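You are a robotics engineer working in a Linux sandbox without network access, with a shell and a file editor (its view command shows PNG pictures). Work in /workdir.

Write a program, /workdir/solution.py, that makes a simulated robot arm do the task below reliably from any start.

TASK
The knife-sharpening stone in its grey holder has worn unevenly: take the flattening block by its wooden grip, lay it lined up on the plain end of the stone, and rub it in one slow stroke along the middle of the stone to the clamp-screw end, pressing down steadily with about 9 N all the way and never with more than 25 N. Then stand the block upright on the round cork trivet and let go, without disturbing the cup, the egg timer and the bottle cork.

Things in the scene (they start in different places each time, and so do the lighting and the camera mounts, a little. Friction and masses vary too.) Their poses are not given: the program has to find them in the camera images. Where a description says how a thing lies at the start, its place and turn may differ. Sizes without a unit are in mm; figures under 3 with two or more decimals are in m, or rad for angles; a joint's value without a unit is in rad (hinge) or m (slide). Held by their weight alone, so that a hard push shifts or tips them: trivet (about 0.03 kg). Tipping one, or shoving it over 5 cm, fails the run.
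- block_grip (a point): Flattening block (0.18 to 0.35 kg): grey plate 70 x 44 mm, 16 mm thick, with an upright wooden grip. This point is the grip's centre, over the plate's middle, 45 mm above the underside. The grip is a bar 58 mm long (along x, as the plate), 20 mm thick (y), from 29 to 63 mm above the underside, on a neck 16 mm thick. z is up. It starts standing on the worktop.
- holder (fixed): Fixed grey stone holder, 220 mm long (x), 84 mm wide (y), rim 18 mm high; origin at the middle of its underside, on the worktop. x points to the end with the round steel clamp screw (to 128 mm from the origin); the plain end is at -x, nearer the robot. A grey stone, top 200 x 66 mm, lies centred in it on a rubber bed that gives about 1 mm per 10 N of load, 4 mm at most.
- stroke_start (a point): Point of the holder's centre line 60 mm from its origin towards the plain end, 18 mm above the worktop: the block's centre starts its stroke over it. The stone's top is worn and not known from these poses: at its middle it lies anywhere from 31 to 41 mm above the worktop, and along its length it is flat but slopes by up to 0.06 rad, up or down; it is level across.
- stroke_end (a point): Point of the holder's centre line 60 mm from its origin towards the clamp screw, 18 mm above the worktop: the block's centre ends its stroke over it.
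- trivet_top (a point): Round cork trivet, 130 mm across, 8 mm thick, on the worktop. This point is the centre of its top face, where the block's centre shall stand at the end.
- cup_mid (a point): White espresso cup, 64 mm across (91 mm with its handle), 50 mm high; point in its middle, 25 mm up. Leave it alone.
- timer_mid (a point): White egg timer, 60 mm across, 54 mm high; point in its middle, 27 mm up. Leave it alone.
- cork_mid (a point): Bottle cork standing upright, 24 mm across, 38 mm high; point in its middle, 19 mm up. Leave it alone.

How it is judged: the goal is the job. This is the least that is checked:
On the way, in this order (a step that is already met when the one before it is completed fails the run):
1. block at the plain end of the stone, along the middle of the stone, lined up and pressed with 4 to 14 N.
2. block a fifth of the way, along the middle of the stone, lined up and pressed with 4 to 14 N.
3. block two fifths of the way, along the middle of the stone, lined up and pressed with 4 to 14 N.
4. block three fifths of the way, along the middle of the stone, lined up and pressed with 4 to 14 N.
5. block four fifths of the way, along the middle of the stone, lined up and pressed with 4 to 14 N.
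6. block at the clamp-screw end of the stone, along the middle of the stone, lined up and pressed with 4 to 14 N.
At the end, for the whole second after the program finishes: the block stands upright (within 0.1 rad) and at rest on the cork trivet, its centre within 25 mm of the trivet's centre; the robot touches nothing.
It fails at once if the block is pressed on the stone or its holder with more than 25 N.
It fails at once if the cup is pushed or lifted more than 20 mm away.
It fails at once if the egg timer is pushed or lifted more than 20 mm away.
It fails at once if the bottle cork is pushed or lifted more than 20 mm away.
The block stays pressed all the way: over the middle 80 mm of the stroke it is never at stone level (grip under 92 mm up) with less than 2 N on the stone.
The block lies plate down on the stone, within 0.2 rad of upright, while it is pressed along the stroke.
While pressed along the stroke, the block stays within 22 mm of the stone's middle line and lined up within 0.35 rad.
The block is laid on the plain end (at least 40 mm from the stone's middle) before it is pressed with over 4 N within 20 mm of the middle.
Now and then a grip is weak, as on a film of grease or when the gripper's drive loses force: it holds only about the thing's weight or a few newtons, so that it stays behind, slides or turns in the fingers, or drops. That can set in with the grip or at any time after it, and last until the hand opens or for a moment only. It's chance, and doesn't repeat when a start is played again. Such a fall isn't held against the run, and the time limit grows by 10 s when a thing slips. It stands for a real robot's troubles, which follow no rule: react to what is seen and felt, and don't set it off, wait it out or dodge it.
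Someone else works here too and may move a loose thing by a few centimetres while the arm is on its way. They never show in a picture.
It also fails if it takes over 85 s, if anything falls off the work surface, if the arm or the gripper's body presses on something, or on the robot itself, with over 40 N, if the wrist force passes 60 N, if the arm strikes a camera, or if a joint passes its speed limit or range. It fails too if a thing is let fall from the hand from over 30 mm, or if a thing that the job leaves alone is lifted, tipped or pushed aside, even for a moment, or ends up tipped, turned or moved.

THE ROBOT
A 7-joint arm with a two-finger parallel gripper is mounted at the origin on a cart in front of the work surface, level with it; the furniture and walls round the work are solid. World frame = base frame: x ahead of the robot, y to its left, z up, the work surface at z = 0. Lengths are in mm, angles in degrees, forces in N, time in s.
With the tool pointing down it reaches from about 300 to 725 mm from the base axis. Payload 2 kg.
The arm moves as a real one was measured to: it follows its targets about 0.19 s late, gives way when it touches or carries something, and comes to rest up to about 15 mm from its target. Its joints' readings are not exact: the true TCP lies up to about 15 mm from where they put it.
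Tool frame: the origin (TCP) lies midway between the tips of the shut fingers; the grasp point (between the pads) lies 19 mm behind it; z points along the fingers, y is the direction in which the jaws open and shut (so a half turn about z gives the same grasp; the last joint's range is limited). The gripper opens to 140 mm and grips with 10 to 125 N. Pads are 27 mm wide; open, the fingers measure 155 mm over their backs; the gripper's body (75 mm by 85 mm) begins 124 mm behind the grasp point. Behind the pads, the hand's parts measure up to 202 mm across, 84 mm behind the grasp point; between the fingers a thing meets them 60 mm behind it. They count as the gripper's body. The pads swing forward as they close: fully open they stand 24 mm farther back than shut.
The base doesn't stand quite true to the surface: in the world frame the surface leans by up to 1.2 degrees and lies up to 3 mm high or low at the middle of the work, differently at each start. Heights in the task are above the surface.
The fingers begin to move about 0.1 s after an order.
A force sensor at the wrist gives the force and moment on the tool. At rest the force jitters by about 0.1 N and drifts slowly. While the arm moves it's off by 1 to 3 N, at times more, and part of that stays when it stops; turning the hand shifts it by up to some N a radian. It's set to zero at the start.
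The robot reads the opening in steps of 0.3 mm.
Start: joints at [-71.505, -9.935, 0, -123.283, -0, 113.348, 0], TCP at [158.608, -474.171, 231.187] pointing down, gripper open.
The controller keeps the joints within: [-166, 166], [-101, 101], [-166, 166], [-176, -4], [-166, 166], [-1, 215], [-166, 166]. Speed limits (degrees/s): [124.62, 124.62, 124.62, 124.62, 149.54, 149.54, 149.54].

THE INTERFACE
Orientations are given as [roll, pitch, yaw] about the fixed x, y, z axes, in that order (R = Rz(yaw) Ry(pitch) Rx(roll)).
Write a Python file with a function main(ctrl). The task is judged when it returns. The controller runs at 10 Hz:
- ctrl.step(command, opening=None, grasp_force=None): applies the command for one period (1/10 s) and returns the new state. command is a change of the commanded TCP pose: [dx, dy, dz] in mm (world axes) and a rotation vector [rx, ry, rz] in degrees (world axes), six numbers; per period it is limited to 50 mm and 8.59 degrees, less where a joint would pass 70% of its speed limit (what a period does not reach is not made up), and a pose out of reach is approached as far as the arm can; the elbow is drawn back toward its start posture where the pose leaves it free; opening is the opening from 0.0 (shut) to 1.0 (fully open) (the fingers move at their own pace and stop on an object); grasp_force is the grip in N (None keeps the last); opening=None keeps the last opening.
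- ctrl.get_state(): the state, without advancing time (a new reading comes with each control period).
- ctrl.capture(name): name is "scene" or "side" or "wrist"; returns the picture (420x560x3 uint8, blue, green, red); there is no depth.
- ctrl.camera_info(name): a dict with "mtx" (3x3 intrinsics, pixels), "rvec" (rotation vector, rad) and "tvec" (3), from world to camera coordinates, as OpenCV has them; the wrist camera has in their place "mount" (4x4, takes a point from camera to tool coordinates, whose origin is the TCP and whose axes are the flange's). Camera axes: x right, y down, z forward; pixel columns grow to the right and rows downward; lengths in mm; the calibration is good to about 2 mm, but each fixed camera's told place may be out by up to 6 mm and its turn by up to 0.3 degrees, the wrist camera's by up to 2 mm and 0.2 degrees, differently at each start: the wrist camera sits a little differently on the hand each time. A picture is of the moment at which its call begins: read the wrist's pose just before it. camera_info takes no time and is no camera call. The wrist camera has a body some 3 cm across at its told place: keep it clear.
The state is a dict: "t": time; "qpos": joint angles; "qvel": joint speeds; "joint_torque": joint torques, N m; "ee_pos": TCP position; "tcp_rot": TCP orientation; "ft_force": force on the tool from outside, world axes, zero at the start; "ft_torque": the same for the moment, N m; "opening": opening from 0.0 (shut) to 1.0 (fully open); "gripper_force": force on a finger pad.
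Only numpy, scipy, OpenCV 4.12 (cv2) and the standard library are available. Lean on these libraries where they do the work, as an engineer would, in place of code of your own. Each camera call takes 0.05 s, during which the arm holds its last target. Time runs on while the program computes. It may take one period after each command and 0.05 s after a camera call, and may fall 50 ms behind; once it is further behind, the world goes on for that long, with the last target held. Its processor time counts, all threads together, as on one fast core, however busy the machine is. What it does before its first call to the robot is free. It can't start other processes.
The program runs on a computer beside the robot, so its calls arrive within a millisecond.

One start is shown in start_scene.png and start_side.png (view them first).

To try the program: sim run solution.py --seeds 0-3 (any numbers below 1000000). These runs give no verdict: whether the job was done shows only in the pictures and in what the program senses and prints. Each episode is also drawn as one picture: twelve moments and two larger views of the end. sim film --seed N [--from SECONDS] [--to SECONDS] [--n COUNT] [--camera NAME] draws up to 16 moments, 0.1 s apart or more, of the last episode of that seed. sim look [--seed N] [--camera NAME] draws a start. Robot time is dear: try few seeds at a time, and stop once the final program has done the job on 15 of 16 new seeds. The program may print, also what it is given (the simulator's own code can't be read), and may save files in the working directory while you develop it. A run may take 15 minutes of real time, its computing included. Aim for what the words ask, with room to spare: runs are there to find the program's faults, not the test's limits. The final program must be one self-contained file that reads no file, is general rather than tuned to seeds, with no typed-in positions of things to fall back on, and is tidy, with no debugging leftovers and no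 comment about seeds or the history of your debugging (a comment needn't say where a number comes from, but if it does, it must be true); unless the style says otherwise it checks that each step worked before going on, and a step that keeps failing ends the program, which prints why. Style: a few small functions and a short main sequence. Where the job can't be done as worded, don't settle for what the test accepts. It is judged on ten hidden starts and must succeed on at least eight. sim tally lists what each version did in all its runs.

View /workdir/start_scene.png

View /workdir/start_side.png

```bash
cd /workdir; ls -la; sim --help; nproc; python3 -c "import cv2,scipy;print(cv2.__version__,scipy.__version__)"
```

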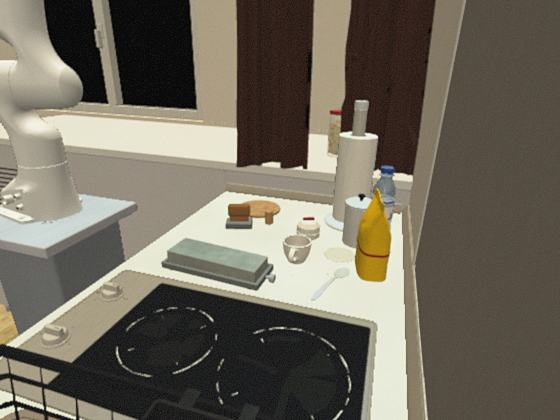

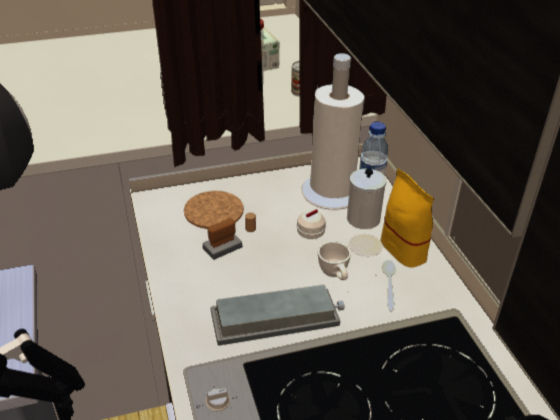

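```text
total 700
drwxr-xr-x  3 agent agent   4096 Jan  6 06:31 .
drwxr-xr-x 23 root  root    4096 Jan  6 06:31 ..
drwxr-xr-x  2 agent agent   4096 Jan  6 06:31 pics
-rw-r--r--  1 agent agent 413526 Jan  1  1970 start_scene.png
-rw-r--r--  1 agent agent 289771 Jan  1  1970 start_side.png
usage: sim [-h] {run,look,film,tally} ...

positional arguments:
  {run,look,film,tally}

options:
  -h, --help            show this help message and exit
4
4.12.0 1.16.1
```

```bash
cd /workdir; sim run --help; sim look --help; sim film --help; ls pics; for s in 1 2 3 4 5 6; do sim look --seed $s --camera side; done; sim look --seed 1;  ls -la pics
```

```text
usage: sim run [-h] [--seeds SEEDS] [--film] program

positional arguments:
  program

options:
  -h, --help     show this help message and exit
  --seeds SEEDS
  --film
usage: sim look [-h] [--seed SEED] [--camera CAMERA]

options:
  -h, --help       show this help message and exit
  --seed SEED
  --camera CAMERA
usage: sim film [-h] [--seed SEED] [--from START] [--to STOP] [--n N]
                [--camera CAMERA]

options:
  -h, --help       show this help message and exit
  --seed SEED
  --from START
  --to STOP
  --n N
  --camera CAMERA
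picture: /workdir/pics/look_1.png
picture: /workdir/pics/look_2.png
picture: /workdir/pics/look_3.png
picture: /workdir/pics/look_4.png
picture: /workdir/pics/look_5.png
picture: /workdir/pics/look_6.png
picture: /workdir/pics/look_7.png
total 2100
drwxr-xr-x 2 agent agent   4096 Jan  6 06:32 .
drwxr-xr-x 3 agent agent   4096 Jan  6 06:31 ..
-rw-r--r-- 1 agent agent 288245 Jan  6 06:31 look_1.png
-rw-r--r-- 1 agent agent 284625 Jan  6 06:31 look_2.png
-rw-r--r-- 1 agent agent 290256 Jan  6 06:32 look_3.png
-rw-r--r-- 1 agent agent 272315 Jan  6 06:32 look_4.png
-rw-r--r-- 1 agent agent 286768 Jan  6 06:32 look_5.png
-rw-r--r-- 1 agent agent 292013 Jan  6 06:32 look_6.png
-rw-r--r-- 1 agent agent 410127 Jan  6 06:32 look_7.png
```

```bash
cd /workdir; mkdir -p dev; python3 -c "
import cv2,numpy as np
I=[cv2.imread(f'pics/look_{i}.png') for i in range(1,7)]
print(I[0].shape)
cv2.imwrite('dev/m.png',np.vstack([np.hstack(I[:3]),np.hstack(I[3:])]))"
cat > dev/p0.py <<'E'
import numpy as np, cv2
def main(ctrl):
    np.set_printoptions(precision=3,suppress=True)
    print(ctrl.get_state())
    for n in ['scene','side','wrist']:
        c=ctrl.camera_info(n); print(n,c)
        if 'rvec' in c:
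            R=cv2.Rodrigues(np.array(c['rvec'],float))[0]; print('pos',-R.T@np.array(c['tvec']).ravel(),R[2])
        cv2.imwrite(f'/workdir/dev/s_{n}.png',ctrl.capture(n))
E
sim run dev/p0.py --seeds 1; ls dev
```

View /workdir/dev/m.png

```text
(420, 560, 3)
seed 1: ran (1.45 s)
  peaks (forces smoothed over 0.04 s; joint_speed as a share of its limit): {'wrist_N': 0.05, 'joint_speed': 0.0}
  printed:
    {'t': 0.0, 'qpos': array([ -71.505,   -9.766,    0.   , -123.264,    0.   ,  113.356,
             -0.001]), 'qvel': array([-0.059, -0.023,  0.09 ,  0.04 ,  0.044,  0.066,  0.041]), 'joint_torque': array([  0.412, -25.887,   0.326,  24.118,   0.69 ,   2.61 ,  -0.012]), 'ee_pos': array([ 158.579, -474.063,  229.885]), 'tcp_rot': array([-180.   ,    0.142,  -71.504]), 'ft_force': array([0., 0., 0.]), 'ft_torque': array([ 0.004, -0.009,  0.003]), 'gripper_force': 0.0, 'opening': 0.9991428571428569}
    scene {'mtx': array([[347.844,   0.   , 284.154],
           [  0.   , 347.844, 210.019],
           [  0.   ,   0.   ,   1.   ]]), 'rvec': array([ 1.972,  0.297, -0.216]), 'tvec': array([-649.741,    8.104,  987.231])}
    pos [ 899.201 -656.507  396.599] [-0.285  0.869 -0.405]
    side {'mtx': array([[660.012,   0.   , 273.661],
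           [  0.   , 660.012, 223.901],
           [  0.   ,   0.   ,   1.   ]]), 'rvec': array([ 2.267, -0.373,  0.135]), 'tvec': array([-577.635,  205.158, 1173.197])}
    pos [ 340.173 -892.964  915.992] [ 0.217  0.718 -0.662]
    wrist {'mtx': array([[419.606,   0.   , 283.335],
           [  0.   , 419.606, 206.16 ],
           [  0.   ,   0.   ,   1.   ]]), 'mount': array([[  -0.   ,    0.969,    0.246,  -81.518],
           [  -1.   ,   -0.   ,   -0.001,  -18.361],
           [  -0.001,   -0.246,    0.969, -224.808],
           [   0.   ,    0.   ,    0.   ,    1.   ]])}
1 run
m.png
p0.py
s_scene.png
s_side.png
s_wrist.png
```

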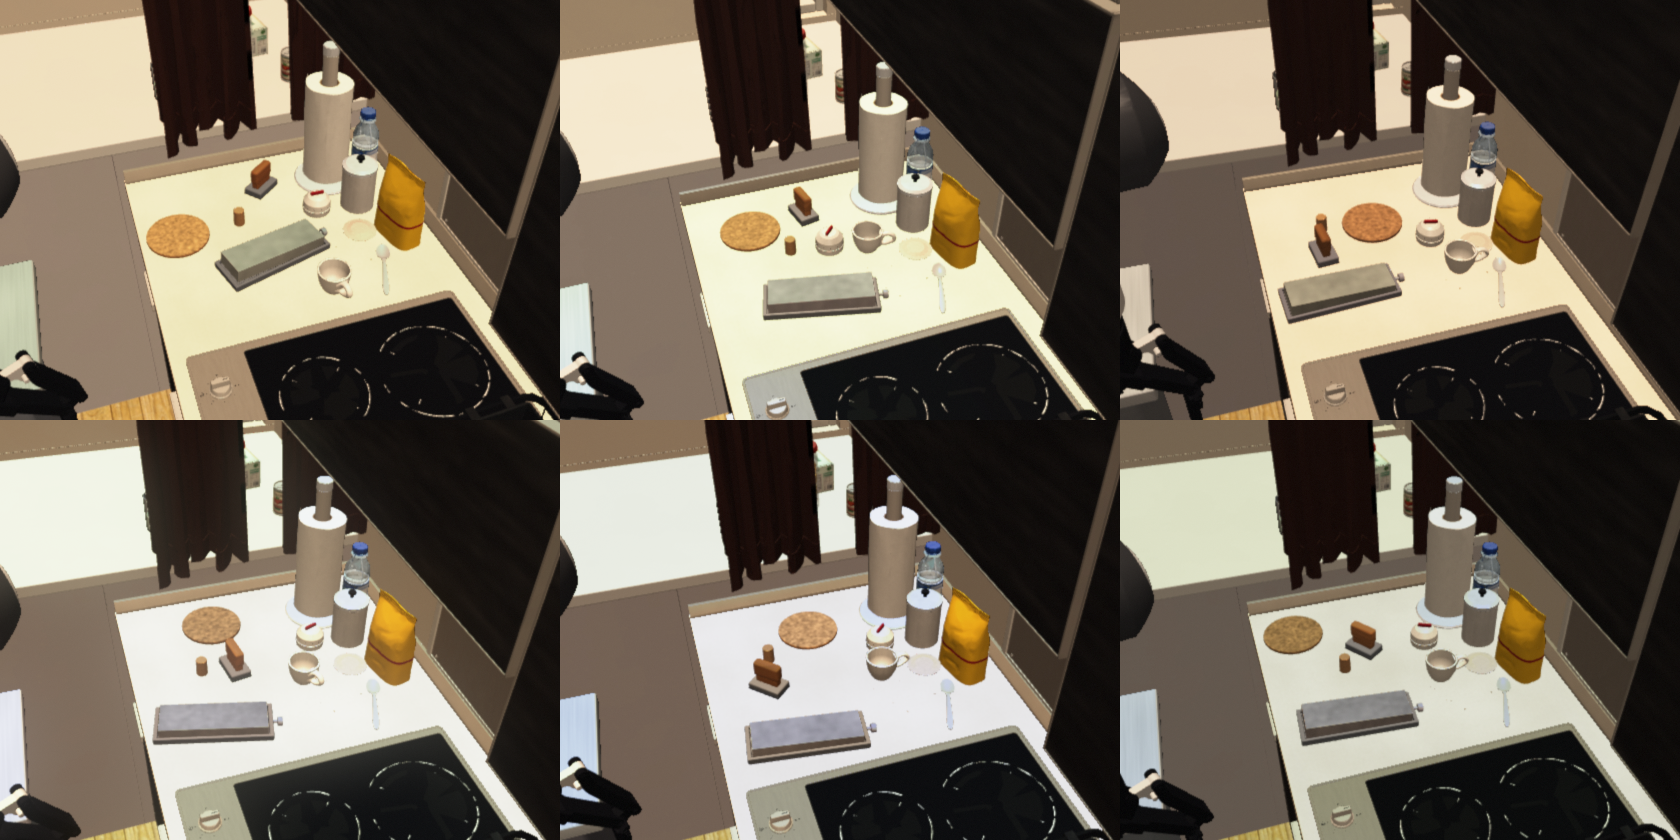

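```bash
cd /workdir; cat > dev/r.py <<'E'
import cv2,numpy as np
def ortho(im,K,r,t,z=0):
    xs=np.arange(200,1100,1.);ys=np.arange(500,-500,-1.)
    X,Y=np.meshgrid(xs,ys);P=np.stack([X,Y,X*0+z],-1).reshape(-1,3)
    uv=cv2.projectPoints(P,np.array(r),np.array(t),np.array(K),None)[0].reshape(*X.shape,2).astype('f4')
    o=cv2.remap(im,uv[...,0],uv[...,1],1)
    for x in range(200,1100,100): cv2.line(o,(x-200,0),(x-200,999),(255,0,0));cv2.putText(o,str(x),(x-200,12),0,.4,(0,0,255))
    for y in range(-400,500,100): cv2.line(o,(0,500-y),(999,500-y),(255,0,0));cv2.putText(o,str(y),(0,500-y),0,.4,(0,0,255))
    return o
a=ortho(cv2.imread('dev/s_side.png'),[[660.012,0,273.66],[0,660.012,223.9],[0,0,1]],[2.267,-.373,.135],[-577.635,205.158,1173.197])
b=ortho(cv2.imread('dev/s_scene.png'),[[347.844,0,284.15],[0,347.844,210.02],[0,0,1]],[1.972,.297,-.216],[-649.741,8.104,987.231])
cv2.imwrite('dev/m.png',np.hstack([a,b]))
cv2.imwrite('dev/m2.png',np.hstack([cv2.imread('dev/s_scene.png'),cv2.imread('dev/s_wrist.png')]))
E
python3 dev/r.py
```

View /workdir/dev/m.png

View /workdir/dev/m2.png

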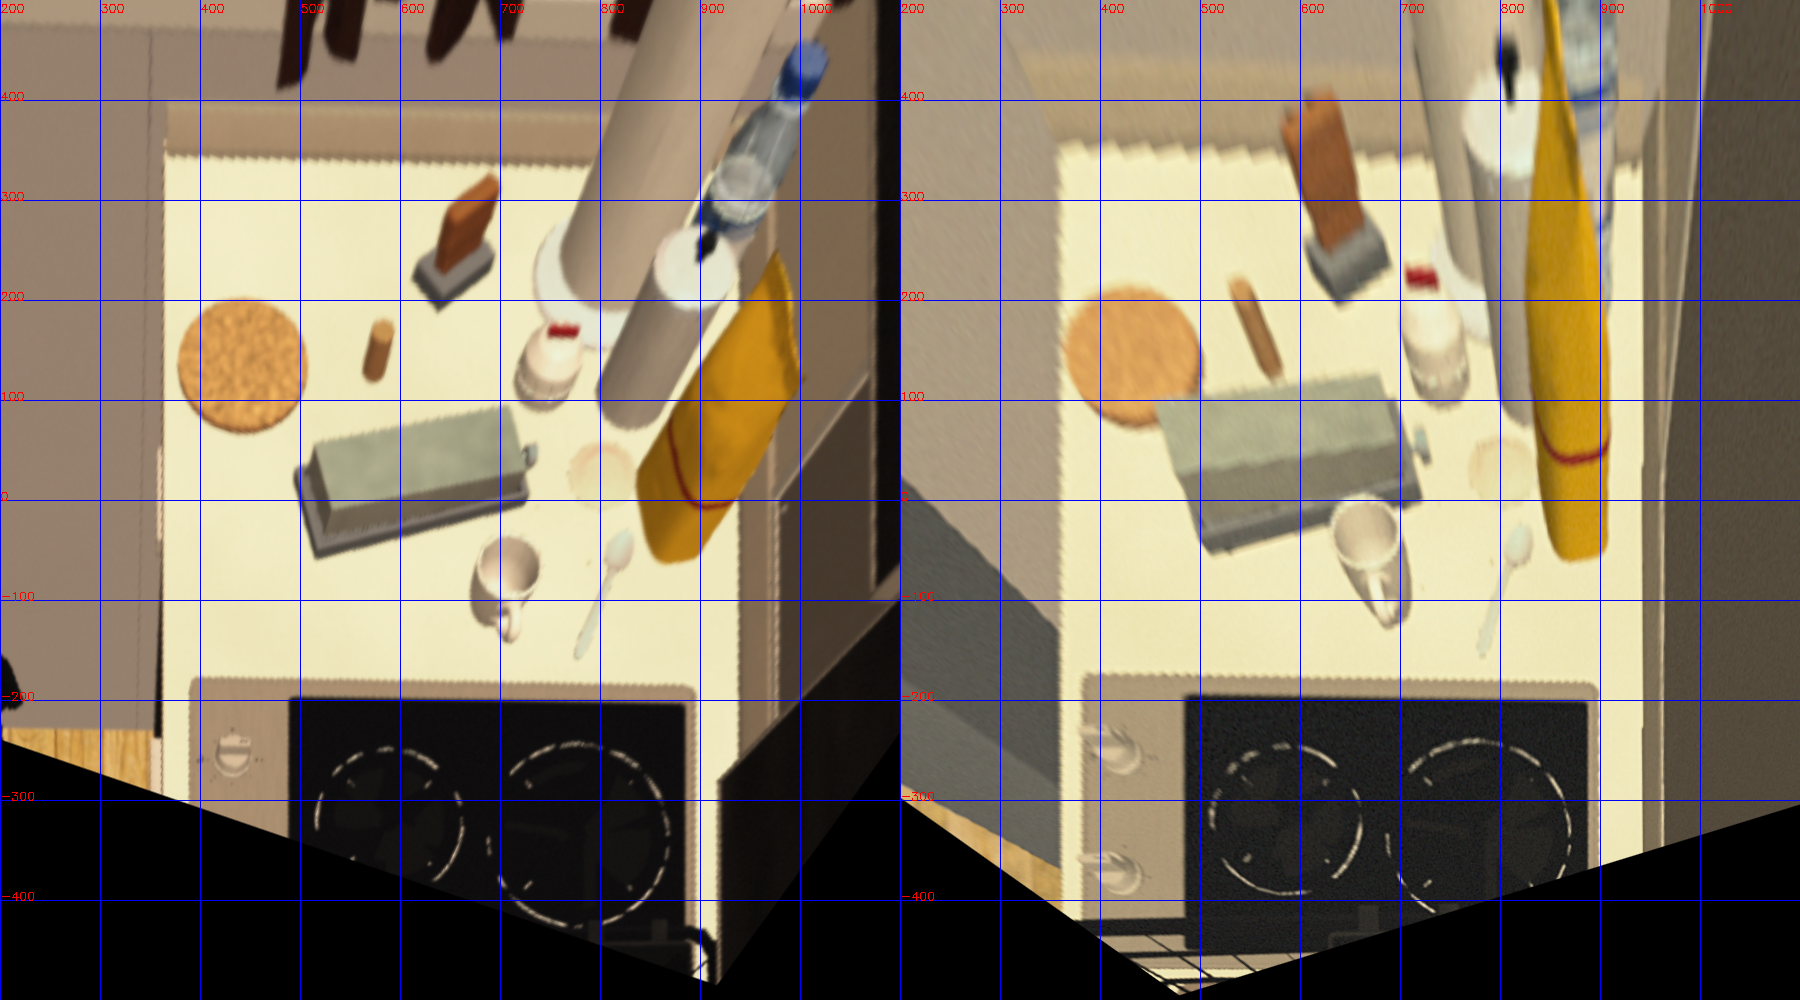

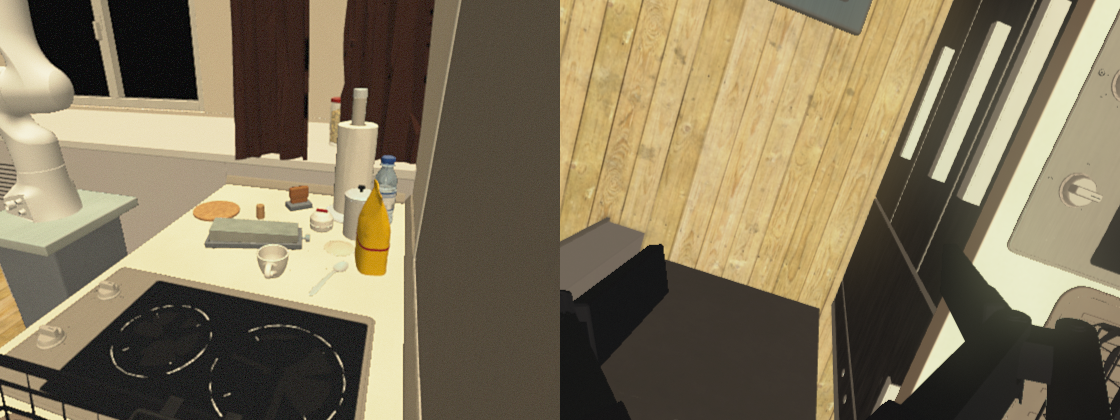

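```bash
cd /workdir; ls pics; python3 -c "
import cv2,numpy as np
a=cv2.imread('dev/s_side.png');b=cv2.imread('dev/s_scene.png')
g=lambda a:cv2.resize((255*(a/255.)**.5).astype('u1'),None,fx=1.7,fy=1.7)
cv2.imwrite('dev/m.png',np.hstack([g(a),g(b)]))
K=np.array([[660.012,0,273.66],[0,660.012,223.9],[0,0,1]]);R=cv2.Rodrigues(np.array([2.267,-.373,.135]))[0];C=np.array([340.173,-892.964,915.992])
for p in [(300,5),(420,110),(530,225),(495,320),(559,170)]:
  d=R.T@np.linalg.solve(K,[*p,1]);print(p,[(C+d*(x-C[0])/d[0]).round() for x in (620,940)])
"; sim look --seed 1 --camera foo
```

View /workdir/dev/m.png

```text
look_1.png
look_2.png
look_3.png
look_4.png
look_5.png
look_6.png
look_7.png
(300, 5) [array([ 620., -117.,  564.]), array([940., 771., 161.])]
(420, 110) [array([ 620., -439.,  593.]), array([940.,  81., 224.])]
(530, 225) [array([ 620., -608.,  595.]), array([ 940., -282.,  228.])]
(495, 320) [array([ 620., -602.,  483.]), array([ 940., -270.,  -12.])]
(559, 170) [array([ 620., -618.,  651.]), array([ 940., -304.,  349.])]
refused: cameras: scene, side, wrist
```

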